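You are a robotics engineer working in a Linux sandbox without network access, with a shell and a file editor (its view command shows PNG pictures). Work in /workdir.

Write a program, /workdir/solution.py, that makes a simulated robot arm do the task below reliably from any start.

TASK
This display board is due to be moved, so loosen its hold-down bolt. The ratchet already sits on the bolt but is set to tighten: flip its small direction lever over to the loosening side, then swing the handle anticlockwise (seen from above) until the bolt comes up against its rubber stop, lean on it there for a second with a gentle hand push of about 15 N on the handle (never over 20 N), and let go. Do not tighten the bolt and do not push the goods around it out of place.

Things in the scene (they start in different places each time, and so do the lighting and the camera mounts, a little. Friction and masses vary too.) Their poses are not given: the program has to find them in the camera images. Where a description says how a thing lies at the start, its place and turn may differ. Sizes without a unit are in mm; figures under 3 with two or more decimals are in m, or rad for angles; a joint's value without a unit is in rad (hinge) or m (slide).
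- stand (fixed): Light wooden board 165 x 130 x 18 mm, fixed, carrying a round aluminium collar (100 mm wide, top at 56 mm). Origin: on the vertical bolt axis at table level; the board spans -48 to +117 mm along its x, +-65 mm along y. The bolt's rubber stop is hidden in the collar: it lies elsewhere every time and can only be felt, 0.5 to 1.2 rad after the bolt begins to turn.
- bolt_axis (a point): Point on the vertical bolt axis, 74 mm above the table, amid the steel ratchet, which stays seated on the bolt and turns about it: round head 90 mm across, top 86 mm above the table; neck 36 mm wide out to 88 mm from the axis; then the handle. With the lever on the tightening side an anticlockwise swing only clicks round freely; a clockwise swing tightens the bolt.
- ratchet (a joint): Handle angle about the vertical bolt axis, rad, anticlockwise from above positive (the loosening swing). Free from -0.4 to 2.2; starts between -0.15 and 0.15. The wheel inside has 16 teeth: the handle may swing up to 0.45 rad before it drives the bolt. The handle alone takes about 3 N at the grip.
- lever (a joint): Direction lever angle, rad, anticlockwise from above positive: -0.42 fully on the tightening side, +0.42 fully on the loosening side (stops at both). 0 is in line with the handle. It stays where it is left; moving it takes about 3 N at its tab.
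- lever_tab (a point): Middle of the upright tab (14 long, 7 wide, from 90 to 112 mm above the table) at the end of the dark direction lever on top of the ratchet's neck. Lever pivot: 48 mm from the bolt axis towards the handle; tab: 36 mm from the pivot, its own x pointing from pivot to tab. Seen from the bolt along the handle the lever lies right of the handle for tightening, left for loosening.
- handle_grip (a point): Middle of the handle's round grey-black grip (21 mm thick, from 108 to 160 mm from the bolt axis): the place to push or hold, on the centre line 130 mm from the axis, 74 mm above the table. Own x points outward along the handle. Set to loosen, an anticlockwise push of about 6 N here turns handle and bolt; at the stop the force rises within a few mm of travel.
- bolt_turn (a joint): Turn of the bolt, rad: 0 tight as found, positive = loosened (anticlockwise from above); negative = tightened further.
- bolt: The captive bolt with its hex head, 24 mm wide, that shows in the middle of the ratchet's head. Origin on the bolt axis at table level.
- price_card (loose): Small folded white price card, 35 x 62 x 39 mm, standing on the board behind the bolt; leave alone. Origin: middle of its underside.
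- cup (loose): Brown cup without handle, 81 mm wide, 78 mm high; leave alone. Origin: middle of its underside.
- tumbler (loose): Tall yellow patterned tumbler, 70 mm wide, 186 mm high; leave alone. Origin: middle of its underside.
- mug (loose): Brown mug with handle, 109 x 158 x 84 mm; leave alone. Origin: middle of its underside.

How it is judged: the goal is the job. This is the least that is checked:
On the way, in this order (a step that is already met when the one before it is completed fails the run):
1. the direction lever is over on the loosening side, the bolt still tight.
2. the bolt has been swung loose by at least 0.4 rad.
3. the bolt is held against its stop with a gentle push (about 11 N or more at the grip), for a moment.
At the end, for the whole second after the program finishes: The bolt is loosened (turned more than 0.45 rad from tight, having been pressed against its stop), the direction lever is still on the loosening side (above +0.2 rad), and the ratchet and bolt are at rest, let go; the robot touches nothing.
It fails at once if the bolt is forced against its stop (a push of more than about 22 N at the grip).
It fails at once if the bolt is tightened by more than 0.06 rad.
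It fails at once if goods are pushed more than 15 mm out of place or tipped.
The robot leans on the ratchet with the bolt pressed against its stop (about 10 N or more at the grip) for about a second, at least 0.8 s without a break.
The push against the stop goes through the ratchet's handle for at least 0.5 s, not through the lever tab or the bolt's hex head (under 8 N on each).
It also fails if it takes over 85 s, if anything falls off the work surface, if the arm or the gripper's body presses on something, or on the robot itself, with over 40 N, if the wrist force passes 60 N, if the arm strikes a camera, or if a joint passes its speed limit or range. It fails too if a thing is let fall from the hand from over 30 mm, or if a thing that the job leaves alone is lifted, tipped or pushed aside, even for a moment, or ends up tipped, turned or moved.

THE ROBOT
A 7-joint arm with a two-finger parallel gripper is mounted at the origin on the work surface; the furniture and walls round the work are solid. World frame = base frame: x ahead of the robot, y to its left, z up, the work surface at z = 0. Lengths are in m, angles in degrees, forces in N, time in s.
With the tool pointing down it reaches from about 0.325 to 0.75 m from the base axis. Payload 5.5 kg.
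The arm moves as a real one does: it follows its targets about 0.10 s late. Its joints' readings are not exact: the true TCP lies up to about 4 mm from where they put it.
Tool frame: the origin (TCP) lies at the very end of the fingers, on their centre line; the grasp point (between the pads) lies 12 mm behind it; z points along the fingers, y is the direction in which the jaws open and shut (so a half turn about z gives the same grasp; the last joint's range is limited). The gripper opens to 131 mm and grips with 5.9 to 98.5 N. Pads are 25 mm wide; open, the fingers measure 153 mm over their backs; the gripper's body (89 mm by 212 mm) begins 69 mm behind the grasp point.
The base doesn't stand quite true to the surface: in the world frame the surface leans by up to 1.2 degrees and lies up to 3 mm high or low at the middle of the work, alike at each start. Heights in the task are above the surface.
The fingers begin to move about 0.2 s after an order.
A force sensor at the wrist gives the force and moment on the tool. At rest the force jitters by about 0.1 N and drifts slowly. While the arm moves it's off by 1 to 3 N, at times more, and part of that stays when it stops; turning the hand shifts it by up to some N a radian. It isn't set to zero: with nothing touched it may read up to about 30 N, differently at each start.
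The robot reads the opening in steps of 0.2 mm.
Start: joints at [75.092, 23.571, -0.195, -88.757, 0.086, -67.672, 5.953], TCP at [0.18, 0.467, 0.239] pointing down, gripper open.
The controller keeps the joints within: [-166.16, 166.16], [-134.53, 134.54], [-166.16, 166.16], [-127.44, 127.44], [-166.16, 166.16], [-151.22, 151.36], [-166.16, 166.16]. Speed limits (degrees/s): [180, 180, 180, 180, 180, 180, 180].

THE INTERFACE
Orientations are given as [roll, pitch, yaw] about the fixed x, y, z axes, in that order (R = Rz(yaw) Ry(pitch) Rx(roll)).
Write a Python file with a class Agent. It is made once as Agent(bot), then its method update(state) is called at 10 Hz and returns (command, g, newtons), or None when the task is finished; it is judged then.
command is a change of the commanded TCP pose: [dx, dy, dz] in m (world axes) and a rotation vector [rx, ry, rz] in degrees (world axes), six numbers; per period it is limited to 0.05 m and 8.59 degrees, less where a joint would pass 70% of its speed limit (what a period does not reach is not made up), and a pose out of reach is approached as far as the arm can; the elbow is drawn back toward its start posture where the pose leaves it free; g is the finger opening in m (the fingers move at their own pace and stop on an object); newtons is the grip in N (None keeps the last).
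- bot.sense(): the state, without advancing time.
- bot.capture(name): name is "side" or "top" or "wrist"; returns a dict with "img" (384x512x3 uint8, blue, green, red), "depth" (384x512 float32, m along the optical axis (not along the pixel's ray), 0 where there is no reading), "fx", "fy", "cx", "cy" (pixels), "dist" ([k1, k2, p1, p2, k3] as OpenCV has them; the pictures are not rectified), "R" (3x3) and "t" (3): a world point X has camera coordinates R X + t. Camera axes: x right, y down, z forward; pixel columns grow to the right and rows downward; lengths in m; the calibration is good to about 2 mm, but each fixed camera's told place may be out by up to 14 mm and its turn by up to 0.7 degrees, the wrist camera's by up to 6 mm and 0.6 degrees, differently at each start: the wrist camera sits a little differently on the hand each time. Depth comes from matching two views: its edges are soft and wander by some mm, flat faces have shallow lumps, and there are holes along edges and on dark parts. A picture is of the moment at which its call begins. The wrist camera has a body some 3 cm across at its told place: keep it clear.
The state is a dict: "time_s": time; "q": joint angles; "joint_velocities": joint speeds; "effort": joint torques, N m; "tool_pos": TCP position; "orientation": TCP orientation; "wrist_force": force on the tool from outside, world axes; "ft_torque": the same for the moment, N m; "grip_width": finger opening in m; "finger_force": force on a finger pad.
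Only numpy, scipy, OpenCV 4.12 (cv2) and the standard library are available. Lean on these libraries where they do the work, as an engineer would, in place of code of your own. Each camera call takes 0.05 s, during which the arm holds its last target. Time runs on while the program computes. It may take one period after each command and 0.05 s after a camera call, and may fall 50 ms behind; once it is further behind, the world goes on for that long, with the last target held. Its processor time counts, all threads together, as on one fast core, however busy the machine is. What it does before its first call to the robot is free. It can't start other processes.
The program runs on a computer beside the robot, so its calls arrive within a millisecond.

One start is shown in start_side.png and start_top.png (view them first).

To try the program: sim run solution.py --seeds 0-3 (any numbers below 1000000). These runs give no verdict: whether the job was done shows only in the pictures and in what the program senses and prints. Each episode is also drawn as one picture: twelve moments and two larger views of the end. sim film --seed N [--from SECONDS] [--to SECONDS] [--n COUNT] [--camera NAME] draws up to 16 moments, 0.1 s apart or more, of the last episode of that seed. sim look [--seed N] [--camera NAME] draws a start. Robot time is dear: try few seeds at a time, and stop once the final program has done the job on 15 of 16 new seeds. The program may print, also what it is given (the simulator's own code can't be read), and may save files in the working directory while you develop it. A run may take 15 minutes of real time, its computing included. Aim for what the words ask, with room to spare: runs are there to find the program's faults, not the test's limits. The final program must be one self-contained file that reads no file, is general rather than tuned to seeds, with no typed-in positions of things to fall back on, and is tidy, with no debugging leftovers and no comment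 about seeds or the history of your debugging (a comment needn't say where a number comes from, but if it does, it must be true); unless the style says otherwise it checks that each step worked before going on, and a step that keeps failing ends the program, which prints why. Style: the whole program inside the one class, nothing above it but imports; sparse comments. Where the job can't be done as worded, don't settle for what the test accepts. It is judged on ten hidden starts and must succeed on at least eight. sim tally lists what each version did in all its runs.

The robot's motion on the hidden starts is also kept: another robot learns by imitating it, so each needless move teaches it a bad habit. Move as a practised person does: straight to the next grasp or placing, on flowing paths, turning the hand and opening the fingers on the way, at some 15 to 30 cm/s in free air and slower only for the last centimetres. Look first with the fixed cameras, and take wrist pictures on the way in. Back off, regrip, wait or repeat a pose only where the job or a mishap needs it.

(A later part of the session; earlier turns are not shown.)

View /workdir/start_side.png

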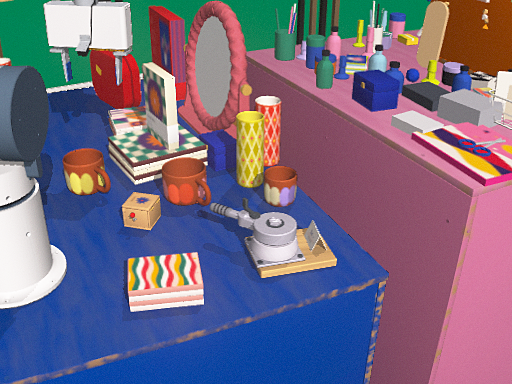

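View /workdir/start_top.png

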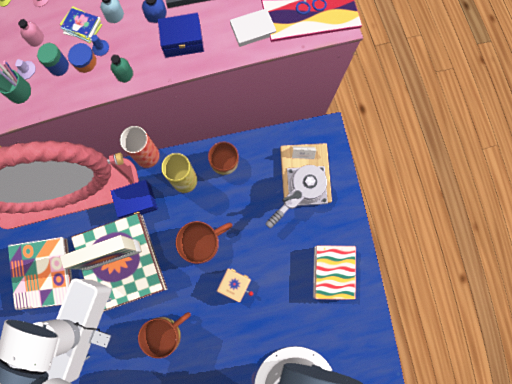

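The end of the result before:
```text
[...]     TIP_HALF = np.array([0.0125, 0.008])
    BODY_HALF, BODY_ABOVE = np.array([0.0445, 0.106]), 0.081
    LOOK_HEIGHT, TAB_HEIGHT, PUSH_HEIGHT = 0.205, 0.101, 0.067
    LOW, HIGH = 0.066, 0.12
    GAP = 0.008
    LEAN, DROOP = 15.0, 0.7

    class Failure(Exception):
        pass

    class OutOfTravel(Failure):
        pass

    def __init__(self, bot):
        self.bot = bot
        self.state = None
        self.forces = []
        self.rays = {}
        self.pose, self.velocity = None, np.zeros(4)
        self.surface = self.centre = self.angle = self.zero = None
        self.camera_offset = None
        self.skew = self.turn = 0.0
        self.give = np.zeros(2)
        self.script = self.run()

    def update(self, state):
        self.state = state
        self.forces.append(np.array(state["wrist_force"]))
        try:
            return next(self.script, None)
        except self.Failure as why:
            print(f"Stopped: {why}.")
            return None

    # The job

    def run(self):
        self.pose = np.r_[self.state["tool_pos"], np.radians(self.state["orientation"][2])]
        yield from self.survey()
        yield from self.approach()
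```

```bash
cd /workdir && python3 -c "
import cv2,numpy as np
R=[]
for s in range(300,308):
    I=cv2.imread(f'pics/film_66_{s}.png'); a=I[:225,:300]; b=I[450:675,900:1200]
    d=np.clip(cv2.absdiff(a,b).astype(int)*3,0,255).astype(np.uint8)
    c=lambda x:cv2.resize(x[50:200,40:240],(400,300),interpolation=cv2.INTER_CUBIC)
    r=np.hstack([c(a),c(b),c(d),cv2.resize(I[675:,600:],(400,300))]);cv2.putText(r,str(s),(5,25),0,0.8,(0,0,255),2);R.append(r)
cv2.imwrite('a.png',np.vstack(R[:4]));cv2.imwrite('b.png',np.vstack(R[4:]))
"; grep -l "30[0-7]" /tmp/bash_jobs.*/*/stdout | xargs grep -l "Lever seen" | xargs ls -tr | head -3 | while read f; do echo == $f; head -60 $f; done
```

View /workdir/a.png

View /workdir/b.png

```text
== start_top.png
�PNG

   IHDR     �   TBM�   IDATx�\�Y�eY��}���{�s�sDF�See�=T�h���j�%�H3� �I2�	��(3���'�� I4 l� 	4�F讹�*+��c��t���Zund�YUY�7n�<g��}�����?����!������~����@L`2}���KC�� bq���2��������;� 9@p���Hyp�������ӽ����|��݋���gvIdP��;��*fB�D  Nār��-$������ߜ���ADbf� bq��b�p���V��nDp����������������{�:�����tq���˿�;���~���딧R�mq6=�}��;�Z�H�b������ L �N�D�$� ���R +�����������u0�ЫU���"s]/�������"��)O�O�9_������߹��?�����%�b�0��6/$�PM���r�sWg���<N��n�\U��0b�:��!�R�����PK�+�$#汻�wxu��O��7_�|]Bd�|��R�϶ �n0@79��n�D��}�ws ��̈	7A$�)�����w�vI�ݝ%�W"qX������������~�"!&� }�9�y��'0��`��� ��G�9�]����!a�aL٧���'�����;����/�ؓ=?���o]�������?uccf�.�g�o�������woM~����;��&=�G��O⬌g�1-�W���x�
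W�fN� "�<� @������E��fEC߹r&��
K�t?n�v��j�8]�s�;C7�X,j53�ޚ3���3S���R
��j=��k#�ѝ�_����8[��.M�����VH�NZ��\��!�Qs�r}zt����7�>C����ځݝ���1�)0� �������<%&(�nZ��a�s��'�i*"����%��JD����������F�!u�J]�y�^$!�(]���ޓ��>��Ž��!
���[�a*����ͷf;۳�8�V�|k���~t{kgTW���S?[[}�Q����:k��K��N��Wv@>ߚ�}�f���r��C�����Vl���G;��.�>9:KCds_OS
qk�-�mg{��3#��W���7^�R�D��<>��;5;=]���|p��z������>%�*,��٭q���K����X"��I3wrP8���:� 1�j�R���$�w��7���[�;{�$��`���U���l��S�D��"E-�@!ޞp�`�"nN���X�����~(2�V&�I�*�V��	p�Y��9�ɔB��Ap�$�����s|��=!��
�>�x����Gnu����ٽ�\t��U�v�3'b�v��A#w#&�`nԎ a�=O�O>���>>�x5�n���iv�W#
�:�{�����)H<Ex��?>^_�N����ûԁ�!fj�V��4�J)��2�IK�eRS&6u1�My
"jU(X��P\��rU2w��Ї�\��Y�q��_�pig^:���՛[�,I�f�K����ώ�̴	��aV�� �$&����23	�� -�E즀 &1������,l���C��`g�3�D�%��_x��p��/��Jp0�	jnF����	ko�5h稻�ۏ \Q������ǟ�'����'�a���u�#u��)=�c�쮢s� #2�����#�|���Y?����� �L�����_�G�o�q��v�9�]���|�H���݌��AB�p701h]��J�$E�F�E)� }6���{P��?L_��|~zTWE"� �hu.��b�2MS
D)un�Ӆ�T�)������X�s�!%	ȵ �U�!��D{���z,V�\r3f
�!Ȕ�Ω�,R�Uff}��"�`�ndn1RL�T�j�i�Y��j9N�teo�������Ki5Nf��81B%�Y�����.��<�e3-*D�<M%w�ua6���z�Z�]��^O�T�(_a�;?���-ǩ���S-5χa:�1�Z���x����[��լ*�c�b�k�j�wI�!�pa{��ã������Cr9�\l>��t�Z��٬��ʵ�'O�.�My4��֬���1�f�x�ߧ>�f!UU6�G�W������%#5P��9�����)0��[+�`�V�<���&F)YX.;��V�g��p��I dv�����]ؽ�����]p��L &v��0nN��	0�J�ĭОCP`w��y�M��͘��iEk���j+IĭC&����;�x���������~�郻$4�ݻr��k7.\�������y��ukn�Bg�b঴��^'��� ��D�m#B
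�������<#"-�z�h{g�{FTҪu�<��_�/���x�����ǟ.ߺ�����,�iZ���z-��帪c�Z�k�*\W�#�s��ޮ��S�
�����H�a���;ۺvpqo�}}��ͫ7f[)Į��i�uC7S��a�f�2��p
�Ѻs"B�X9l�1;��i%r5"r7	��IX"
 Õ��"23"������p6@����G?�
�m@�7�,�&��>�ț_�6���ALҎ!0 ���㟖�Wn}T?���㰚y��׿�g��1�1�"�����ן\�My�tG�L��_����{򣿻���U���.�:]���#�~����?9��o�_ޭU��'��Aa��03�aN�. %�1��B�Fk�}��'�߷t�xdY�Zw����r:n)��y.�'���8�\5՜R��Rk6���O�;7�!��Dn%��~��.̥��2w]d����'��Z��[�$bQ�\�Y"�+̽T�ͺ�O���NO&���Y)��n��[ͫ)��N��K�.a5�ꖺ�s�9�(�cT3��ͪD���%&��w���S <��\b�ټǱV�v}��R����y'�&��y�t:=[-Ӵ�}�;1rL])���L������Ns�0�SE4籏=�j�1����-��o���L��ȤuZ�)��R���ٲ�w/n��փ�37s�((������p�j�D��A?��~��>�$F�075w'a�@r�7�l� ��@f5��Z.&'V-T9� U<O���>�h{��$�����Ք�܌�f�m%nprj������ě�̙�Iڰ"���D0SbvU=��ډ�0b��͔�
�Q����,m_����7.]�z�[u���_������k��캙Z;v@  �$�'���19δi�@��9�]ۛd���P��֣�{�*�a�ں.ˇ�R��i�RӘf�����k����Ĥfq
?Y�-�=��}���8��VJ%P������Y��ċ�\�!�y7S+�ig��_�޽�wpag���7�lt)]�BH!�����%��&l�WZ�oE�>Cf`��Ā9D��jDL��5c2�9�9�ApB��8�ژHB���i�M GABF�$n�@�o<���w�J �vg�c �_o����7�8��@��ן�?���~�c<9�Im�&�`>�����?�y��􍣟~���w�wg׾/��Ƈ[r������T���~6Nاv�.c10�{nuܧ�n�i��px/lO���]�2�9��n�.��̘	�.xX*}��{c�0�?/|8��R�y��"_=��;�S�n�1fbB��a��U����媘�W������]�!�]TŸ^W5-�����U�$H㕋��L��k�\��Je�5���̦Z����.O��%��y�5J
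L]��jU}\Oig�ª�k=���Y��@U���{�N�T]Ww� ��s���tU��\�>q-����]�t9��i6t���h5����W�g����\.�c9[��LN{;$1�f�5�)�R=�i��I$껴�b�] �8'�Cgo<w��_���b41�(E˘K��>�<���4���Y���u���˨!
G�ES�J©���F�������y1]!�Y� w03Q��p��N�03nuS�7E���V����M1U��DNnp֚?���>���b'��\E��3i��9(�n�l�hs���#p0��^Aȕ�@��P�Il�FD$$pw�J�N�� �NSē����.^>8�p��W}����Q��n<��ko��}��K W�bf�	O?�����N(l�ik0�98M0�����#��j����+0H���W�|���[<*q_�����ں�f�檙�ܔaF�EY�����{/��݃�\Ւ��yd1�\k�B)���Z���N��{p\�;��a{��q�W/^�Y�]ٚϘ�����ZE�X\������NU�@p����[8��V�����\ݫ�����,�LANܦ������17���!&(($���� ���0Bؽ|��,�{��k���N�o����~����N-~vT~���/�[~v��>��	�9�������f����O�]~�vxh�^��_?�������y���.����c����	�;�{�v���99�mJ_
���"�e&f �R�<Q`�ε��DAvfv��ᑇOs��'�'鸒���E`,G+:94A�.uO��$Q�NdjC����Z�.L�ī^�N����R�U	K��uN)� �Q��Әb)�x R(Z�#�U5���A�x)����l�Ukiwk�IRtU&"r��sѮ]�fZr�\�.�-�5����Ó�άf�b�*��VG$D+ŝk1Iw�tW/l�y�J)�u5惽���(Uu���wf1R.ڹ������_�rЧD�Z��*u�5�qk�U�Vq�z:�]�RB$uq�Z���:c��Rԥ�7t�:]:9[��H$�6e��XK�e������KW�ᝃ������x�%r�޺>���h嬼��z���[����*�V���D�����y2�@L�F����Nms�u�q��Ӕ|V���&�������4����.�b/�c"Ckو�4&׵�̝��H���hSNN�`7�ã9%����N��s��۳�Z݉���oc�7X�a*%���2 ��b������^~eyv����7��k-ZՊe�U�E]�s^A?� ��0;9���8���{���awkŅ� XL�ç�U�Yi�.���n�z�Lg^���p����l~I���2;T��E.߿�ԯ\��՗.�w>xz?)�*�jɵ�\ L&J���;;��.�����7o��(��~H��0��3�\[����13\�n��u�N�jp"l�c�CZ�o��5�
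���6wL�����f�p	�V����������8��}g�v�[]��!��
G��l����n|1a�Y�??��}0�������~�g�_�S?�H��������A�Lv���k�wO����;��2*��\ջ��Փ���߯��������^wo��j���������h���)���S.��0j�,9�� ��̽���g�>��u�� vL
1��3���J}�@���zx�T�f)�:�)䜫Z���)D�2�2�I"���ں��ޓ�y좌]�Z�}��\K���]��y�aB�Ixx2��S�H,LF)�(RrI�Y�� �4��A��l2�L�#�)r$VU�K��%r�S�c�T�J)L��vS��>%bFSe5SusQ�"��1v�}�b��	B��E��K�Z�S)�R�.��zZO�0����z����?�#�/�!�����EaN)��5LS����!
�R���=� <�a�,pQT%V�R��G�������[��jQ6��g��j=��ِ�惚��c.AB�b��_���=������t���o��nv�A�dU�� 0��s�Fpm`a0�({�m7�q����Yj{��%����ﭧ�O�˗o>^��.$M	C "f������@vwb�Z�b~�0s�RI�)C����k�e�������p�+܉�P�uq�9J�;�9�� �k���N��@�(B�A�CH�L�������"�\��L��R�ލ�F�����ctk<�q���$⪛	ڊZ%a�tY��VIs��s��7�!�}������Q�h�B�j�3��>]��t�ֵ����|O̓ȃag�n�_:��D7.�~�����|6K!��lk��`���U��ղq� @�+�(�Dq������V��� jB2b��Bsc&3�L���7�_�*�F fnS&�p�o�
C&���ۦC�6���mj�`&����@N��;���K�ѯ�������8����ð^������� x�aY�N$�D�A�GZǔ>
;��WW�\�wk��ąaj������g��Uz��������_�3>��٫���{s�n���n���;�,lyY�\O�}$&'��7r�U/�$�(�<ӏlx�;.#S1w�CU���dX>X닫z����E�vb�N!E�����C�q�ε�Кq��N���Q�>��ua�fb2�i,2�$!h.:U4�����>�\��Y5ccjM�j&A$Ϊ@�u{�.��W��]45!6(�[�<�~�RK���>JH�ZN�$��������0%)��ZBl:BcaS5E�EHH*Kx���݇O��*�S`�f�\wf�ЧR4Ou��l�T�1�_����?9��ޙφ�l�XM���a�.f��(bf�D�g�ڇ�'�Q(Hߧ�jʵ֒��Hp'&R��7�����4��j��$]����Tk?�n�RtZ�ǔ������O�z�R�����j=�~:x��"��X����`
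1��L�N������!����N�5o��֝��ֆl��?ޝo���y��0�C�(HkΉ�D�m$��t�]�D �V6��Ȭص{�۟ƴNW�{��n��son{�nZ:�o���To��b��LLƲ|2-'��Vk-E�N���R�t�� �E�T5�Zs^k)�jKཀ�,"A�('��qds������l���f-�A�8���+������$��X��9��hd���;w�^����K�߅�՝Ë��;�\�~ig�`{��;��ְED.b��M��0#�[�����g;t#�5����]��Vݩ�3x���ݽZg�GDn�k����~c8f".��:��P�:CN,p��3���'�Q�=ck�L�a7���d ��?��RYS��@���	��ю����O�ן|X>�m��}5�0X�B�kI�N
����������!�V��5~�A�AP���wg������������?��;���o�gz,��0 ³5��U��w�������d,��]SVⅧ�&�9���ߩr� �ٜQ�i�=����f4raY�hu�'N�f�,Vy։P.���T�9�PJʹ�(A�G˅]}���������b,SѪS.��K)�����Wy�A��	Dg����C`�<a�(fy�CR
��IQ��CAaT��n��2�Z��Z�g�a=�\�aHLRUcJ<f-�Kd"��� 1�*3�p���������D��<�R�q2�q��!��\�ꅭ~KH��.�lϧ��!d�Zg���B��zb 
ǫr���Rk	"C�:��h5ժ�@��EB
����O�=��׈�ԩ�R��W����v�G]��bښ�vn�y��Jd�*�LX'���;�\�L��PZ���df̌�"��P�� ''x��ը�wM'�@�];�$1ZUi�ڝ���L�¥�Q+�kZ6�o3��:�i���T�%����Oޞo��Ư�~��O���L�_��.���z$dѕ��p#XE��i3ŀ���F�MU����{�׏rZ�~��|$p!���d�&wu�Jɹh�E�i�>�fы���0W�������vv���Ԡ�>��{ݭ�k�a�!(;Rdl��8 \�썍�k����T~������o=��s��f]�3ߞw��0;��	N"�
��WU�@�fn�H��'�M��D��¡f$lU0K���y5l(%��JaZĭb�X���(	��1�y�9�`0m�M��Q��Y���	�F���nD԰@�s�fcuU�
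c�	~�������{O�͋}g�6ئa��٩�����-��'��mz�bń��`����"�V78c�D��L��� ���Nr+E�X�B�� ��ʩ:����w>��?�����?\|<P$~0\�a�=��{w��+��V�M�&�zz"�^�w-<Ji٘2��I��tim�F%�8`���(`\�'�?������I�l9.���yJ!���pv�"�'��q\k�������'G�W�E8�P�4�S�j��"�խ(�j��R�y���.�׵OQ"B�)�\p3mkHa�\bdQ���lG7%b8I9�Zj�$v1V��X�c�(<e�y����^��C�J	��J*��j�:CL��{;�݇'�I�NC�C���e�Ӭ�]��֜u��]ׅ)���v�7n~���������fLlp1�@�f�PK-�v�;�8Y�����l��bՊđ�vĩ�{���TJ�a�q�.vn�Z�Zߧ�z4��ru��xe��������T�p�
�
�pd��+9�ș�MYaf�c�֙7�E�� �F$Դ�F�Z%uR���o�]�v�2����!{��b�q����np��gtw��#&.߽���w/p��r�~��o|{1��ë?�����]��B}8���� sss�`��߆@Pwa�:����+��^���)D�1���J�g��%ESS7�i��drgw�����P&m�9X�E����-Ȉ��Dj��g��[}�g���1A�L���ȫ	u�D̍+9� �y$���iE�'���7_|S��������k��@҆����*��ȫ�Y��6���Q74��
aj8�9�F�j��|�f!��M�I� 7چ�?���΁�:'�m���i�>ac9'{�;L���6����_�Q�\]:6#��w��ʯ�y��t���=D"a"�e�.����?��?��߫�����䔹�!d��h]�����jA��&A$tY��g�^Vk����dճ��� U�h�!�u|=�[�[���ӿ����p륿���9���:==}x���/Ǐ��=�Ռ�b�ˁ;ڢn��$����n�:UT"u",G,V|���h��?:������'+�'��Y�!G��9�׏x�z�O�՘��:O)�X\͉D���b,�D
3U&�G�ZOy6���r9��Z���;RW�jU�D	ì�MS�fn���0�@1�4�%f��s`�6���{��gK�!\��)��B��8f)Y�}�rk�W/�>x�@ߥ\-��Kj4`Ӹ����T�i�������t�BJ�P��j%a�i��*t�j����Zʴ��P��g�5&p���;R�����R��(ew>�)W�0� ���USR�E�<� ��T>���՛ݑk��N
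+x�a�w}��b9�gÕ�;�O͈�̐"���DnK`D"���E8���3Db��#"���;��i���*��p�����ɜB0Sr��7�p� ��n����&5�1����Wm!�<m��X���[��L�������^�'��.^�_y��W�������gӏ�׻�5�9������6�
X$p�U8;s|u���<�Ni���XDs��HuK�]ߧ�5�Qɣ���H�q?�ݱ\Rqr�c�rw&0	y�J��A0���8��y�ڥ���w6ya%p�ZJ�1�j�����<Hts�Q몖��2���*z���}uV7p�9�a��bv�Iچ � ^ް&���JLgS��;����pSf��o6��:m�e��{;�M��fF �����GW5�s�����ކ���e����9���]�M��f� �w�Û�i'tW8�L/���	 3�<��b？?�5�~|�$�ħ9��|V�yi\�SU��)ع�2i/�J��j�+���y�u�_u7�x>ޝ�)֚��\�c����������P���$�fW��������,ӮҰ"�.���V_��X_	����9�/�4gDfL��@H�� u,`� ���,c���'��������}=]��#��:lê������S$�P�:���5�4�2N9F&a� �V=~��y��1��U��8�.���5��K�Q�G#~x:�l���b�ZYXB"�fAE�Z���\�h]l�����K@)��t}�S�UK.9��,� S)�����8���z��C T#&j5�JI�8q�~ig�Z�j��%ŰZO��Ч��u�9��]�w�Ts6a���}V|��v�phJq6�b���w��.V�0��.���[)!�$�)E�5@5WD��#�.�����Oo�p�B?��nB`�8N��0�Vm=��b}���Ž�������)A�It.n� #��5f~���(,�nNL�qwT�jEL&+�D���Ch���yӷ����F��Uzs���_(��y3g��I%s����9i�q����Ǐ䓳y��ؕ����n�p�A�ѧW/}����4��/}����x:�s1-gu�c���]ݘܝ�G �b�F�L7���)}tv�u=O	$�	�R����*t����C�%%Re��W!�&ތ5M�1�F�B^�	���۽2��'y2�ѥ��a墑�K�:VC��%�4/k^�<��֕���B�jD�+�:&2 #"XvA�gf�ia�lʠ�*"��E��I��YmM�;�*F�9��k����t�B���u�����		N��!�����(�Ƿ����鱹���8��c��yz��p�݌� �Y3}S��XN�����?��Gc�h���=�y�4���H�����	������.�m�ݙ��ef�����+w_���> ��y'=�+�}�A�~����?]M��9�D����zv2-H$���E��M�ҋ|����u�όԴx����M������8X����-�-��(8
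����'`	���/©N۳�,�ٲ��h&"�0f!vʥ�Z��A���o��>8�x�5$���T&����\c�aV�T30�����?8zz:��{!!a	���z�
���z�����p�t���7c��9T�"W�B��T�6Nc��lH'��S�|�����]�*7�V�J�悂��q�����ˣӪI�����R�C7]�e�.�j������^O�x�����/�t��,�Zԅ!  �R��Ӥ�*K8[��~>M9���}ׅaJ�R�ì*$�zJ<������<z����E�u}�ӼZ���gET�S.�/����}z�p���5�o�Ľ�6��&ir����{a�A4���m��&�sw� ��Ɓݬ=�ڄ��3pGC�@a4ݠ�PA+��<�M����H͚���{a�i���q������O���As˅o��[�g��}����O��/��U���w"0W#�hM)H��3�:=�}p}}|���2O!�>�){ਦ��5S^����� ���=:��?��Kk\D�I$�Y�Ѧhq�i�͛K���`�3U���d�AҠR��Q
D$vB�L�yZ0j�Fʕa���;Y͛l"w#n;�Z|	�����JU&b�#/�z:�E��юW�b��U� Z�7%u�}��Kb ��ow���ɫ�[�B��h��Ǹa����xc)n�����m�$�n�n$;u]؟�;<��l_j����Ey�x��������N�4��E�jlƁ�V0'a�jYET�7�7	lZ�ªJ����s�[����Ӻ����Ml�87�6�YKY<��q���H?��J�#q�p�a�W���㫯�W�����[ �kG���nw=�dTѴe�akS\���>�;L��A�N��R�X���}ee�;�.�r��.b-���Ԅh�b-:���{f��E=�\��\��]��R*�h��:�^b��q��%!����3l�J֪L"����Ek/�@�V��խJ�p	�yub+5�S�)�ik������)O{;�^��ǔ$�4�aH:��"�^��P�`0� ��O�c�uD��N3b��Ԓ5kM����8�f����h1��K�&��8�)	QtF��0��x
gg<:�ݡ�)��,�8u��P�22ȼ��!����Gg �Ar�!I.�\k5��TJ͹.Ϧ�������>~�ڡU�F,��٘7\do��i����Z�HjfB��`i:���=\�Em�|f�h2���h_tr�X�������F�L-n� (;HH�޸�~��r���3��'+u�T�"i�������ݣ�S)�M,z����#>]��7����2����`�
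�o���}u~�����'"�C� �,y����jf��)�T]]H(��=t�'���<^�T�ϏXke�iN��#73P���s�]��έ�Y`��μ8�p�c7����5*��LR�ʼ:��"�[1�11���v����n �~��LF�����Փ���.��xU�&<Z�Y��+�:��v����p����Q���^�p&�����f�L�Y64 ��S�_��Ȩ��!�[����̽��,n�����y�Iw�Q|�Q|��<�� �����?����ݹ0�w5�]�\C`8���A��!�Ld՚5�\Z պ���\䡯����-����_ � ճ�y��ˋn:s��RF�fDf~u�~����x��0���&�$Dw��6\p�_�b��Ύ��Brnrpw���� {v|��Hi[�_��=�Fw��'��y�����
33��.�8�Zkɱ�%�e%7���dk9r
�Vr�c���0��Z��L�8��Ч�;}K��A�Ȉ	��A$��\��v!��ٺ�b�fE�a�*S��ِ�K��u��q軳�*=��Vc����VU�(22r)CJ��bJ��^�_�==[��\k���s�i�����8�R�Mc�Ik�\�k{��n�����r�j��q�$�(�P��w�T�@������=���$�R
�VUw�n��YL�����酽����A� �h�t6t��/eqrv����?}t��8k��f�to.P�����Cr@ E󔷖�̟�a�7�l�Rj�4``��� 8�F3�f��5m���Q��f�$�	�v&��4}��U���;�LĦ ]������5Z�,MO��]ߑ�s=�ܖ�>���>:5r�x%�ꁻ�+���/�k{N�C@�F��]����S�s`�U�������#r5o�HZk�)�T�9�(� �������9�v���S���o�˟�{���'Xk�	�l�!չ�22�Z������1�c*�Ef)�{k)�ى9�6�ya���b:Zzu^�:U�����}���⏖�ݘ�1��y4Ze����7g[�q��,'AK�d��|������@c�slw�U.���{<����'��^D^͉���v�ri7�ؖ��.P
C��ol���̈́�kCd��|��_����f��ZL�&��Rk�U�"F�l"R�;9��l���n�t����ٽ�d����b2�α۹���_�a�z��K|�E�}�`���/�ZZ�y8��a��Iq �����L�^aN6c8�شi���fV�{����$}ֹ�SR�<jvs7%�C8����i��a����G�պ�mͺ��KY-�d��u�E��X����R�H�)����!!����ɲ���Zs^�.�������|�&�"#�u��:����b�򴎳����q���::�;�.�0N�f
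��k��Bk,�PՄ�`o��a��R�1���8�)��B��z\�]�)�\�`�����B��O��T��jZU$��}MS��Z�*��RTGpʹ�y�}\�Y�r�����U�������~��vB���
LJ�Z��(1r���rZ,�������\��,�uC�A�i|�FzI�������$����y�&I�=�V�j�b`�S Ԇ��m���o�Z��RS����\L-����A\A���Յ��߾p�NrX��#Ջ�f~�w9|���t�Gc�Qſu-��oo�wÿuR�˟.��TΧ��.�ã������GWg�����O��I7 ���lI����'y���i5�&ta��HD�A�V�"$F�N3b:t�9[��l.�F��f#ujs��l��&z�����GO�D�� �	P1]��l����@ىL3Q���s��+�=B��"�d>=ZV�����YǢ>�cT<}9���*�d
&m';<
GpUD�i��>���H�[�
������]�B�7�j=3��X��h�'f�A��&'ON^� �;�S��	�w-�u�[݇C79 �҆0Ղ��/l��(��\��o�_��_���q�H�^0j6��2��k��!G�Z*3cZO�fn�%B���ZU��ޭ���B��n��{�
ݞ��+��7��|������1P��+p��&�6�q��:�v��D-��k=��Z2���Q>�y5�6y��C|���p�D�y�<MSի��DC��V�y�!H�r�,!F)j!�l��ź�l!� �ϭj-5 �V�j��5���u��b	UUm#:0%"�)��9����m�S� c��1�R�1��C�Z�K����z�R�	�Z�B
q,��S�unӀ��Y�,A�q��rkʀ�N�,)Sǲ�=�)�X��4��1J��o^���ݓ������j���u%	,:�z��1'ؤ��lyuo^��T�)v1FY�k��Z�J,���|�Gٞ�Sγ�_,����b���̇��]u�\o�������ֽ_z�zh�fѱҘ�M&A�i�ߖ<ئn׍�ԙiC;���a��Ϳm `s#�6IP��fM���O"�ló4��ob�Z�#�{Hѩ%X�,����|���￳7�RYX��I׿�j��!�����k�R����_�;$����\��?�'%�f�?YvT��)�q�a}~���>D�_�R/jy1W��!^�f-O�f'$iY��r"���Z�Q�V#�.\�H ��5�'{s�6����0owՆ��pu|�����O*�]͘�E��qb^� b�J�$�T�R@.��]xe'�؞��eU�@c��X���'���uQ��;{��RmiP%Ĉܜ�U�ݼ���

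���Bq�)@D� ZP'�����!k�9 6U-y�6}�6�7Qc�[o,�^�����B�,��V���ns
== start_side.png
�PNG

   IHDR     �   TBM�   IDATx�D�y�mYv���Z{�sν���z���SU5{ �ݤH6�I�CY��(�� ��-E1[6`�v� r0��`[
#p���(Z���H��j�Mv�Ǫ����t�=gｆ�q�r�y�}��=k���=����3'!�|xr�Dc��k]$w�߸ؽ����0jEaPuh�.�#8���`�@s��0�ci&0�MPC��P�}����?��gM�9:���i!8_^������zUP9����t�Ӊ�6�sv\�����x~8��ӻx�����is<9��P
	)"��Z��VÂ��w��ʫo��W����G>�����x���k��Γ�r�U/:i8	�fL%�n���K����OE����������1www�������g�l{���$�@��py��/H�/S����La�D���p���mA02��H��D�1�XD %h@(#�ؒ�'D������ �V��`!�X�:H ��S\)�h� �9�5� 	ݐ�_"��aH������G���J���z������-��3����0A1��'E �f���J�L&�h�e��C��3��w���i�ڐ�2���b1��@�9�� 	�	9�((� `��`@���2�����1���_����)�Ӱ�����o���-�A|�j��ｽy|u�l�w�d sJ5��<w������+���{��}bK�o�������?��1N|���_�RK�ݻۗ>p�\��O�C�  �E����A�
)p$�BP�H	%�͠�2D��< Gm��/��.?��� �0'p��B�
N���.p�d�
"�#g�� �aL�(��<�`�Al����a�<Bn�n3������_T��_�ܰ�]/��;��{��m���G���$P����Fd�k�3Ϝ�ZoI�4x���;�(S�+�G��E�1'���ǰ� 2�P[7όw>$өo��8��0���m<*����Է|�2�7��������h��]��CB��o�&��@�9G۷H�=�O�����Cil�^f�WT��k.��Z[��>$�Ўa7x�X`
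2DFT8#D��0A�¼�xWx� w�eܚ�!r�J�70�ڏ������+���ۯ�str|��2�q���D���������Uol�G[6
"�>	�g^�_?N�rӹ�f2M���=����S����}QV��Zr�!Y�����G>�Ij�)����O~�[y�'��#޿3n��4��s��6Id)P�?��/��2��~�y���\�[���]-Gh��v�OcJ�~K����&�NSyj��"IS�Lm4�֑j3���I8(�`	6<.���)�m�R��\�� �'ר��}�1�Ao"ppPF'$ld^�)�T��D@(3�C)�+� �BTP ��>{��j�����矿�[N"%_6�7�g$}������g.~���,��gC��֐�vH{�``���X*��m3���F���)��C*P ΰ
bH ��$B��A�ug!9\3��栎��#�ta��H(��(PR�!���h,���f�<~J�m�y�2#� �#s[;�픇R3+�+x�I�a�jy�O�׷6Sb�NJv�jp	�ޚw-<X�1�Gʉ"�pX hD[0e�pc��.�b��0B�.h�Gb���Ð�,�SP������������]����wބ�|��f Fr ��PRrQ
��v�#:h�l��6�aXx8��� #�ﰙ�
�*�Rt�H�q� I��08Y�O�N_{�̣�zg|����>����W����{gY���g�7��W���/�ӯ\^>Fŷ|��9���1L>�nO%�<?N�I�8maO</��Ԉ�2Z�ƼQ_��?�~��ޯp}�{�m"a3������ִɡ��2���O_��K�=ė=��"��J*L��>lN�w�^��9�����3m~�����ҟ���B|�\:Ȑ2�1/����* �G��g�t�H����M�  �1n��	���&2"�WD�����}�O�'������ҷ�Ng��HR*��̡�q]w{B���P���T�B���DO�����=��{���������sRx]z�X(y�(l!� ښ�!$�G��O������������n7�������������p��h$%~��>|������'��Q���Տ~x��̝ĥ��<�mO��Ɯ�{yq��r�����n=�p"#���0v�Ko`����ٲy�՜�.���O.j3�@LQf�)��6���udY 0 ���@<{tI\�C{RO�J�($�7r�V�(WI����]$���\�g|����Ac�X�ķ?������o��d{p�x�k{f{v9_�G:_[�t>��G������������J^�)9�!&D�+��[�-,6"5e82��p"���d�xDb��D� �R�0(�;���� �;8�#�^QӀ^;��2Q��A�N���pG��r�+,��h����K��!D�]Ð�攄�����ph�0^�YJ�F�z��2u'�=�Y�b��m�9�n�rJ~%�,�O�����M�p؅�B$��9��
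�ûKBI7��	�)���7L	�B�����P�����3d ����7?��b��ԭ�A��CK�!�)H@��1Ȑ׉�����(� � �0M�@L# Ƞ䄮H��zgP�;��EO?U0�s�{�����gϽ���'^
'6@������}������Y�~�#/|˷��_�wz��/����/��ι�=R�4;�!m�
���vx� U���yOʀA���\���F<ή���ICIh���J��p�<ċ���������3����^M�+1cs[i�^1�=�ڛ�2m#�y��^G����|�(��_Oo�ZB،P�9���Ȃ�PB7�"'v@�S$@�L �;q�P[>ʽ.@�x3-�J�k,�?������/~��G������J)/ք$�J����D�@$.�Z��<H21#L��A>������f��V`�MS�"�ڥd�7� "2YD��O/�W���qkm�|rv���~�T�L��[gw:9�9@R���r0E�B�B�zc�e�D��{����x����۷?���*^�O~�MՔ�wJ�̷���)ٓh��M�rxo�r��ZQ�.saT�kCdG�ա@�sqU ��a���H�J�)�; p��I�vAfx�B��
Ñ�m���h�D3�PU��&y��YG� N`?�J�7�==�<v�bG5�l�?���E�o��>����Kw���������o�'_�&\��3zG
���"` Bع0sAU��s^�!�e�+E��0�:����gEw!�`�R���Da���\�:���"J�}*H^AG�
78!~�$�,��>��譯~�_�;���1	99<s=z0��
 �������'IeC:�:�d�M�[G����~~Z��l&0�m?C��=Nry^���� "r��=8#<���9!j !z�L[x@�%K�`�!��v����+Җ��E9E)� ��{|�No��]a'�&��4t�  �8�3��38�I��C
��t�7ck7l>#�֑hgx $�W��pG�0���oy��0�v� �������_{�჻�����W>�O?�[���=��O���_�����W�c�M�*�8q�g�T�2�{Kz@~��r��t�Lɮ' R�>��dL4u��ѩ-��������/�����P�x�b�,�^�wd<�v�J��198��}��Wi �L���5q�o�� 	֐D��e��#ʈ�� ཱ4!0�� G��<O�v$��P�
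wu  �/5�y$]��/���������(o?z<���x2����f�-y ��D,"2��a�@�Q0��0�?~LDA�Njzv|�����v�N��jw 8ExaJݺ��HJ����7_y�����YI���`����������,��`GwC,p�n��k'N���:"�[���)�jV�\=������?|���7����|���6G>U�ύ�'����"��� ��I�C[J�)Wcd���Q��;�8�prhG��Ѵ��3���bmJS��H���H�@�<D7��~@��0��� F�� J�bʠ�+���F����%�d�>�]'*����ð��c��Eoo7�y�N9)ŷ/�o?�����\q���s��v��:2-+<� $��
�	�FH)3zw�[@h�:�PF�h�� �X�HD��22'�@�����	l��wpFk�)��� (�CPm��x�3�G������ڿ�˷Ay��),�Sv�L�䖄S���W�ޑ������
:�}���=<�0@� '?�M����D=��:��` j�6�</�#�!g(���5�WtG�+t�ܑ	�p�S�z#���+�g�{ ǯ~�8�ud�ſ����o}�y�kP�'$E��x�04���$D���(�u���`�wPF��(�plt�$G"#D B���)  �H������'�A�7�@#��ɣ3�U�@�o����O��;_z�����?������^2�=rf47���;���G��=	���P����=F�R^4���M�]�8L����cR8y)Leʻ���R��P��� 0�_�)E5�V�Bs�S��}!ْehWv�H0�x�JE ��(#��I�S���azG�z��+H�3@��y �jȂP�0�E�e	 ��yӛ�۷Nn�>���XG�|X�MX<���*3���� ��M���4!�������<���իo�s�.����e���Dںp.��/���$�O���g���3��D��v%bUsU���p.��z ��;r��љ�`J�R�H��mY>��=����y����s����������89xoA�$���dV�ۈlW�7)�����c��kyqg�<w������Ó_�;:�s��Q&nfN_�K0�8�{G�2:�"BbB� "zG�Y�]�x,G#���'���$6��Z�͐.n�3G��	�?H��^]�}��/^=ڇO�^�br��n>�|<R�{Ƭ���CR�o.I�c�?ӟ���l���&���s��󢆜�z�d��������F<$1��w��\@�R�*�@�y�	�Y�)n`nB)p�$��D ��M7J�2!f�U�t�"��@�G���}���7ހ�@�Ξ����ӂE&�z((4�X��7�ޖH*�j'#]hd�ܮ�DaT���S�lb�9��C�9!:8��yn��;*#"r��;J'43�j،0CS�Ϡ`��AI�	i@b��Re�:2"@$P���2�[ϧ�H� �z�f�B"��e��9���2tE"XU�����+���i�c�0d����S�3�����%�<�W�����/����������-=����6�^�aK˵X;�b,F����3PRw�+*�v �'���g�Eؖ�`��[�$���f{ �#t�F��̏���!�j�tܖ����en|HȞ���1Й�RD@�
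 @$8�#����p���0�� !e��LpBR� �Zǐ��m��N�f\Լ/��������;�$""8����$.IpӋ&b�6C l�s2Uf27�#�{���Y!f"r�`N����8�A���!��������������?�S���pmڴY�̙fJD���3$'&R�� a5��Aa �yg�~v��� B�P~�7~�k�x��?����߀�QJ�n�x#q@�閤wڲ�)u��f`q���4����_y�o-b�2�G�Y�o{��v{t��9���r���w�y���ζ@j�%B�)�!H4R
FU�h8�!ѐ�z��R��~(C�H�z6�3 ����>e�a4|�ۻo{����܂�л�d��ikL��9����P���6�4�P��2���'ÛjO`��њ��;��_�;e�)3�!�캟�_F?�q��p�"�KE.p��0vuN�9�!�VdO�bv<l.�bq䨽#'�z~$,9#]�&I	�H'dL��.���.� ����_���\[�p�����r$g�ZV��Я��tV���B�C���'S,1����l� |��A"��0 r����������1O�o��"! )0������������ [ F5L]YAB�9w���36������7NK�;�)�!�aN�3<`�1�#tA`r���/���t� � 0t茤����C	P �Y���Ix\l	�H��xW�h᢭�a����ƣ>��[/���s�7m����]$��حc(�6���p�#�d��*��܍9i���G9���"υX�.H���i�K���S1k;� �Y�G̉��ˉ᪷�r7ϸ�kOK~6�h� 9Py23����p�W�"�[���H#(��~p�4b��
��0`^�v�^�����b�9x��	���y�u�� 寿��;o���w���{ �d��N��`� ��M�j&�j���)�Β|U=Z��y�w&)e�pPp "��*�0唟{�����o9�}K����ð�� 
wb���uA�J&8�������9f�vo��Ɨ���������?�G�k��2N�ĭ��Lv����Q�;퀜�h�@'�t>��MQĜ���'����x���8E��K{�;,N�B2��a��o�����ʇ��|M!�y�4RH�
M�}����R&�԰x$E�VSHJeЦ$�	Ȉ��6X	��g߲��^�Z\�x	�Ԏ8x]>�=���㏝�R��$i��372.u��M9�X�����_���\�ש{5HB;0g�Tu�\q%Y�e�%9x@���ȯ�HR`K�dа���R��	f+8 DFk;� BX&������`�p�J{6.ɝH	N�k4���ݿ$?��߸7=�~��s���D��[w�k�8� �� JYz����B���/yz�\�GNC9K������r��=zj4�W�<�.��w�\�-�k��@��h"H��m7ԠR�����i{�gE� 9�@�qD��d�N��oq�T-�Dw�8< r�Y0� ��z�� 	�B�H͐p�G�2@<��7������ :�A�!��!Q|,��y�����ZƸ��0���E�HNcD�](���vz��'G����̟�����/�V�6��tHظ��w&Bfk�I,D�>MF9)��+%|.�w6cO����K���#��^�[��f�;|�mfTu�r���px@t�f���D��h��.!k E;,}�Ij?cY�V�/`A A�` ��;4�	!3�n�#����33�;  ���`��k,`��"����[o�I~3U�Z��� Dx�#�p��oP�y�����"w�P�k�p��jw���qssSs3s3%�3����y�wUsswծ���k5U53uw�� "��px�����Q�-�u3����A�ȇ����^IC��?��ޕ����p�iVHW/���m0��C��mng/孁�0�W�YO�'����L:&��Z�E����7�������`� Y0�@i�'�LI"#3f�-נ|�)B4�f�֎pP�2�A�"(��Gj���z��p�>��u���~Q�ك>������hfmJy���3�\1ue�)OB�#�ۣ�����?z9}���a�2�,�^�K�
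^�pF�4n*�� _"��V��zm蠀��r�}Z)����n˼ �E��?�n�2B9'�TCȁ!��:|�`�z�;��?ܟ�d��Ұ�aC��H��.Ø x�,��윹�qС^'��
��CŻW{�T�yܒ�d�>�]NX�_H�H��#&���%��v0� ���>,�
���A�J�a�S8�2VӍ�o�!�:9��7��D~�Έp�G���O�m�6�"V		 2�Np�� eCF(��yu! �"�@��mrB��m}S0���g��?���iҠ��PjT���XdI��R�Jj��ξԹw�x2~���1��b6���1d���ᘀ��Uґ�	i�t�vj��Yu��U1	`���گ<��i��a`�|G�Lroޡ̀����pc����;"G)��h ����J�+�bh�3A$�yb��1n�*���
- _��2���n�����@�(�`�6oPF* I���X�'x�]Q
�/;R��Ǎ<4� hm�#���"�� �0��	DLLL� J`��	�����s�ײc��{X,�r}ufs� ��0�L�w� �/�Pq��/��<��9@��NL"��_�;�����1������י�t+�OAc�'���q��f��Ŷ�㒡��`�3."_���6��Xx��(ft���R) ,ZM2��_�����_~�Gl2�A��1 #|qE`�H�a��z�$&��HA2�l(*�j��'��W��p)S�sx7x�>k���s�M��<{X������lv����v�4 6�E0r����8>xp�d<~ɶ�ӷ2<Z��00�7�����/#|֚�R!HF((��
� �jF�@9'��� �L�p��	�2���U��}�N���P4u��U��Fh
��$��a�o��7����+b�*��$"P�2LS]p���$� w����$��*�i
 ��p�2��)3�M��u@*�w߾@WOe���2S�"b�m%��=��!:"@\��A)֝$�d���E��bE���\�)}������n�A=�{���7��B�#�~�
Z`)�InX`�"�^��6�����"`AN` ��֗:�0Cx�:j'�Rz����zX�L�JAd�X�	G�,��"@L�7ﮟ\�a��/<s|������aQs����v?W?� �QȎ�x�L��*<�RS#),ɝ@W��i8��L�E��~�w=Ж��������_����#E�t��5OZ� ���n���WQ�v�CkR�|
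�v����i����G  $L���7��-�H)z;�
���	<� ��U�lf�� TYn�;A�+�����p�ua�`�[qE��� �ϼR������M;N+�� 83�X%+���N��P�f}'"r"f �1D�0��@,�� ֹ�!��X��uTN,i�D��=��E�[�zz��-%�?����x�vo��@���R>�g ������ʹ�V���R�eS6�Ha�X�p4&�1��\]�3�����/|�I�'���4��[;����rAF5��8B�����`�D���D������3��-=1-�V�GG�&]\-Z��b��r~6fw�o���[�=Z����#��z��V��?�������p<E>��Y��6�9�h;e�2��W_zLF���T�#�ˊtk�#�c����n)�)�� g� �:lN+��P9L��H[���������ڕ�
�7��	&V2Lݵo@T���L(U0��()1�,�Ab�F�M1��&��&���i.)%�����k���Ty��;�j�A��H+ �Pp��v��ڮ{����
f�����o�'��c�O�Q���K����.�!#⻧{}�����/m�����~mtXz]���CC��E�1N�0$A$h �LqBNHSxôAI0����z��3�6Ȑx"�A�[�$�Fc�@@�a�)���.��y��X��A�wI�z	ni:��9��y_O�FHyf��]��(�6��3o�уL�kEs}j)�t��px�'��ru����^�W���U]��^{$�X�qnAH�=�Aw;���,��a)G�Dȅ[����D�t�����H �<�ё
DA��:�%�@6P����
Nh3�81�u����yI(�\�9�MW��:��pp� B� �N �� ��i�ȉ)�"��8`vuE k��pbfa8�� G��{~)b�����}�A$��y8�z�N7�	��"@L 3S�o	@���l��Y!�$����E7�;yx��4@�^����e�6�mw�/���[r�NEȖ���I^��}�.��yLĝ��!�]�4��a�<�g��w.����~���'�c��&�͌�U��|/���L!�2y+Y���HX�]�m@��n�·������W�W/__�]��PZ�b��֮:v�j���پ�䂘ߞ�}���Ա7��ܼ�Ԧ��1׾��Ku"��K�i����hy��[�,�DSm��0����[�d"FH�q$���h+�F
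���Nk�8�! ��N��\�@ ���o�eW7���_}�z���R�����L�.������� D�0�V"1�y<ޔ�p��P2(P�����u�n`��ebk�2���T����^� s���p��[K\$� I`C�c�;:��&���p�tG(즏� gxE��=(S������A�0����U���|w<�bd'�Թ}�[ǧ?��?��?����w�/���Ϭ�r�4"�[� 3�G��\A�A+�!V��z��&������MV�oL��B��0(e%�����oC3�E�p&�[o��rkXxH�M�-��C��D�C�?�$\��E��I�0/q�&v�ʘ�����r�g﷜��K�z��~����EK>S�n]��r��|t'��C����~��6!N������O9!K{�x	�~��n��c��ֹ") _�&� ���xS,m�$\	͐���صY����7/iJ[O{�V��X�L�8(�����2h�,�.-���x�(@�p�D��<
f���܍C���jM0���L��D�<��i�� '�5�XCx"� &a1g.��v���]���@j�w8�%ߖ���o�2��wF
}��wƔ)����ɔhT%�^�o.��}9�4EO���I��&J�m�uC�������o~�_���L@<M�u�G�M;�|G��͵qsw�ެ����p%2��%�>��ǞlJ���CÖɕ܅��um�j���tbC̋����A�՗��[�W��yV��-%ɢuח���%�$I��[h���n��\=��eB�TI��PK`c��a�:�oI~hܴ�$~9S)0�P킰a@�*���F۳��6#�%����L���L�pqDt�i�.��d%$��4{���S,_�W~���_xg>?��t+��7'A�5��m�A�C=sܺ�'6v���150�pY�;j��hI�ڎ����pY��6kA�
�ޝ�`���q�	=�V`p�ʈ�0���N_g&B��}�d���Wn`�ޞ�Hy��Տ����dysw揼����񝓇3z�~�Fqd��1��������{�;>�?���_x�3��-�����
�~ ��}9r��VN��Z��Q:�B+|��f ��,���;���(q�HJ�
��3{�� ��8�s��}Y�8��~������1�F1�q�\ͯR*m����0Yʷ��{[�R�v3dJ�?���<3���]�?s<�����\_)��A�*Fi
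D�Z����^���,.�.�"7�7�����lN9�8#� � �M�����	��ر��°�<.`BkH	mk�,��F�K�1#
S��vM'���H
2�NN$0# "�&p�]�����7�1�A��0ckV�b���J#Sp���5AāX�|�"0P{]��n�5���V��UB��s��t"B�ʔS'��8< �9
B�C�J��
x�s���U�HMЬ;q��$�.�Z53.���"Ԭ;�u�i�%]-1�a�ԊmE����dV�6C����vRqQP�r4�үS�����ݯ|����[���]~#���9(M��=Y9���BrP��~*��a	P=��uر�O�����rr2�ו�1�:�c��z�&4��vm_�]WmS��U!��u���ۇޮ�,��P211��t3!X�����o��to����ļ/�FC%丈�v�;mwD�%�" Goo�c̣�����p�w�$RB��(���͈A2��N�O���_�;��`�$%�@���J�X�!m�� w���_�������|���?���K��=&�Y��ˈ&��À�����+l^��L�&�E�Y���־���l
U�й��;Z;��3H?�kR5��i�b�n��a�u'b�`�DX�H���`"B��;2zo��0҂�A�jb `��C��J�}������Pv���:��ay���z��#@�����^���?���7>=��z�c� N,�o�����*�&�������o?��P�450�a�i�N0`�X�P
�À�o]����کj�Q��2���sJ�]���sJ"m$Ck�M��q(n6n7gwO_�"��$��H�l����:嬱��)2�l�x�y���>��"��N���G��2���A{���3�O��+_����x��G�[HÈf�x�ޢU���n�B����M����H��qSLCQ��[�{��{@2����&��X6\Qa`\P,��7���L� ��J�����|W��p 0mVS���G??f2Z��p3f��p�Z��B��9��8�i}�v�
7��G@�)�����*bcr���eIDLXݭ��D	a}е��G8�Sd�y0�VI\ b=	8���#˝(�:	���[��a<e�+�"�{!���!�-�ò}Z<�P<�"Cu6�b��н��p�DGN1���-m��62žoF�ޚrJ�@OD"%��qږO�Γ���o���z����9��|�ĔҖLJP$J�L�f�}��+���o�ի��z�ڢ�F�/!DD׽U������_ϗު�׮;�.�K��B��
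G�k�=g:b�����lR���{۷v��.��/
R�J~�ڙ�ܓʕ��2�wD���a�%�A���"�-&A.bV�јN0F�AjP:.G�d���`>�R[��p+0G_R�@~#3/9�)��� [�b�|�����V�k�]ͦ6��y�m�;H�XaIdɂ5�;rdPꬆe�l����J6���#;�.e��i�vd�{�9�<HԵ�C�
== cap.py
import numpy as np, pickle, time, os
class Agent:
    def __init__(s, bot):
        s.bot=bot
    def update(s, st):
        d={n:s.bot.capture(n) for n in ("side","top","wrist")}
        d['st']=st
        k=len(os.listdir('d'))
        pickle.dump(d,open(f'd/c{k}.pkl','wb'))
        print(k,st)
        for n in ("side","top","wrist"):
            c=d[n]; print(n,c['fx'],c['fy'],c['cx'],c['cy'],c['dist'],-np.array(c['R']).T@c['t'],np.array(c['R']).round(3).tolist())
        return None
```

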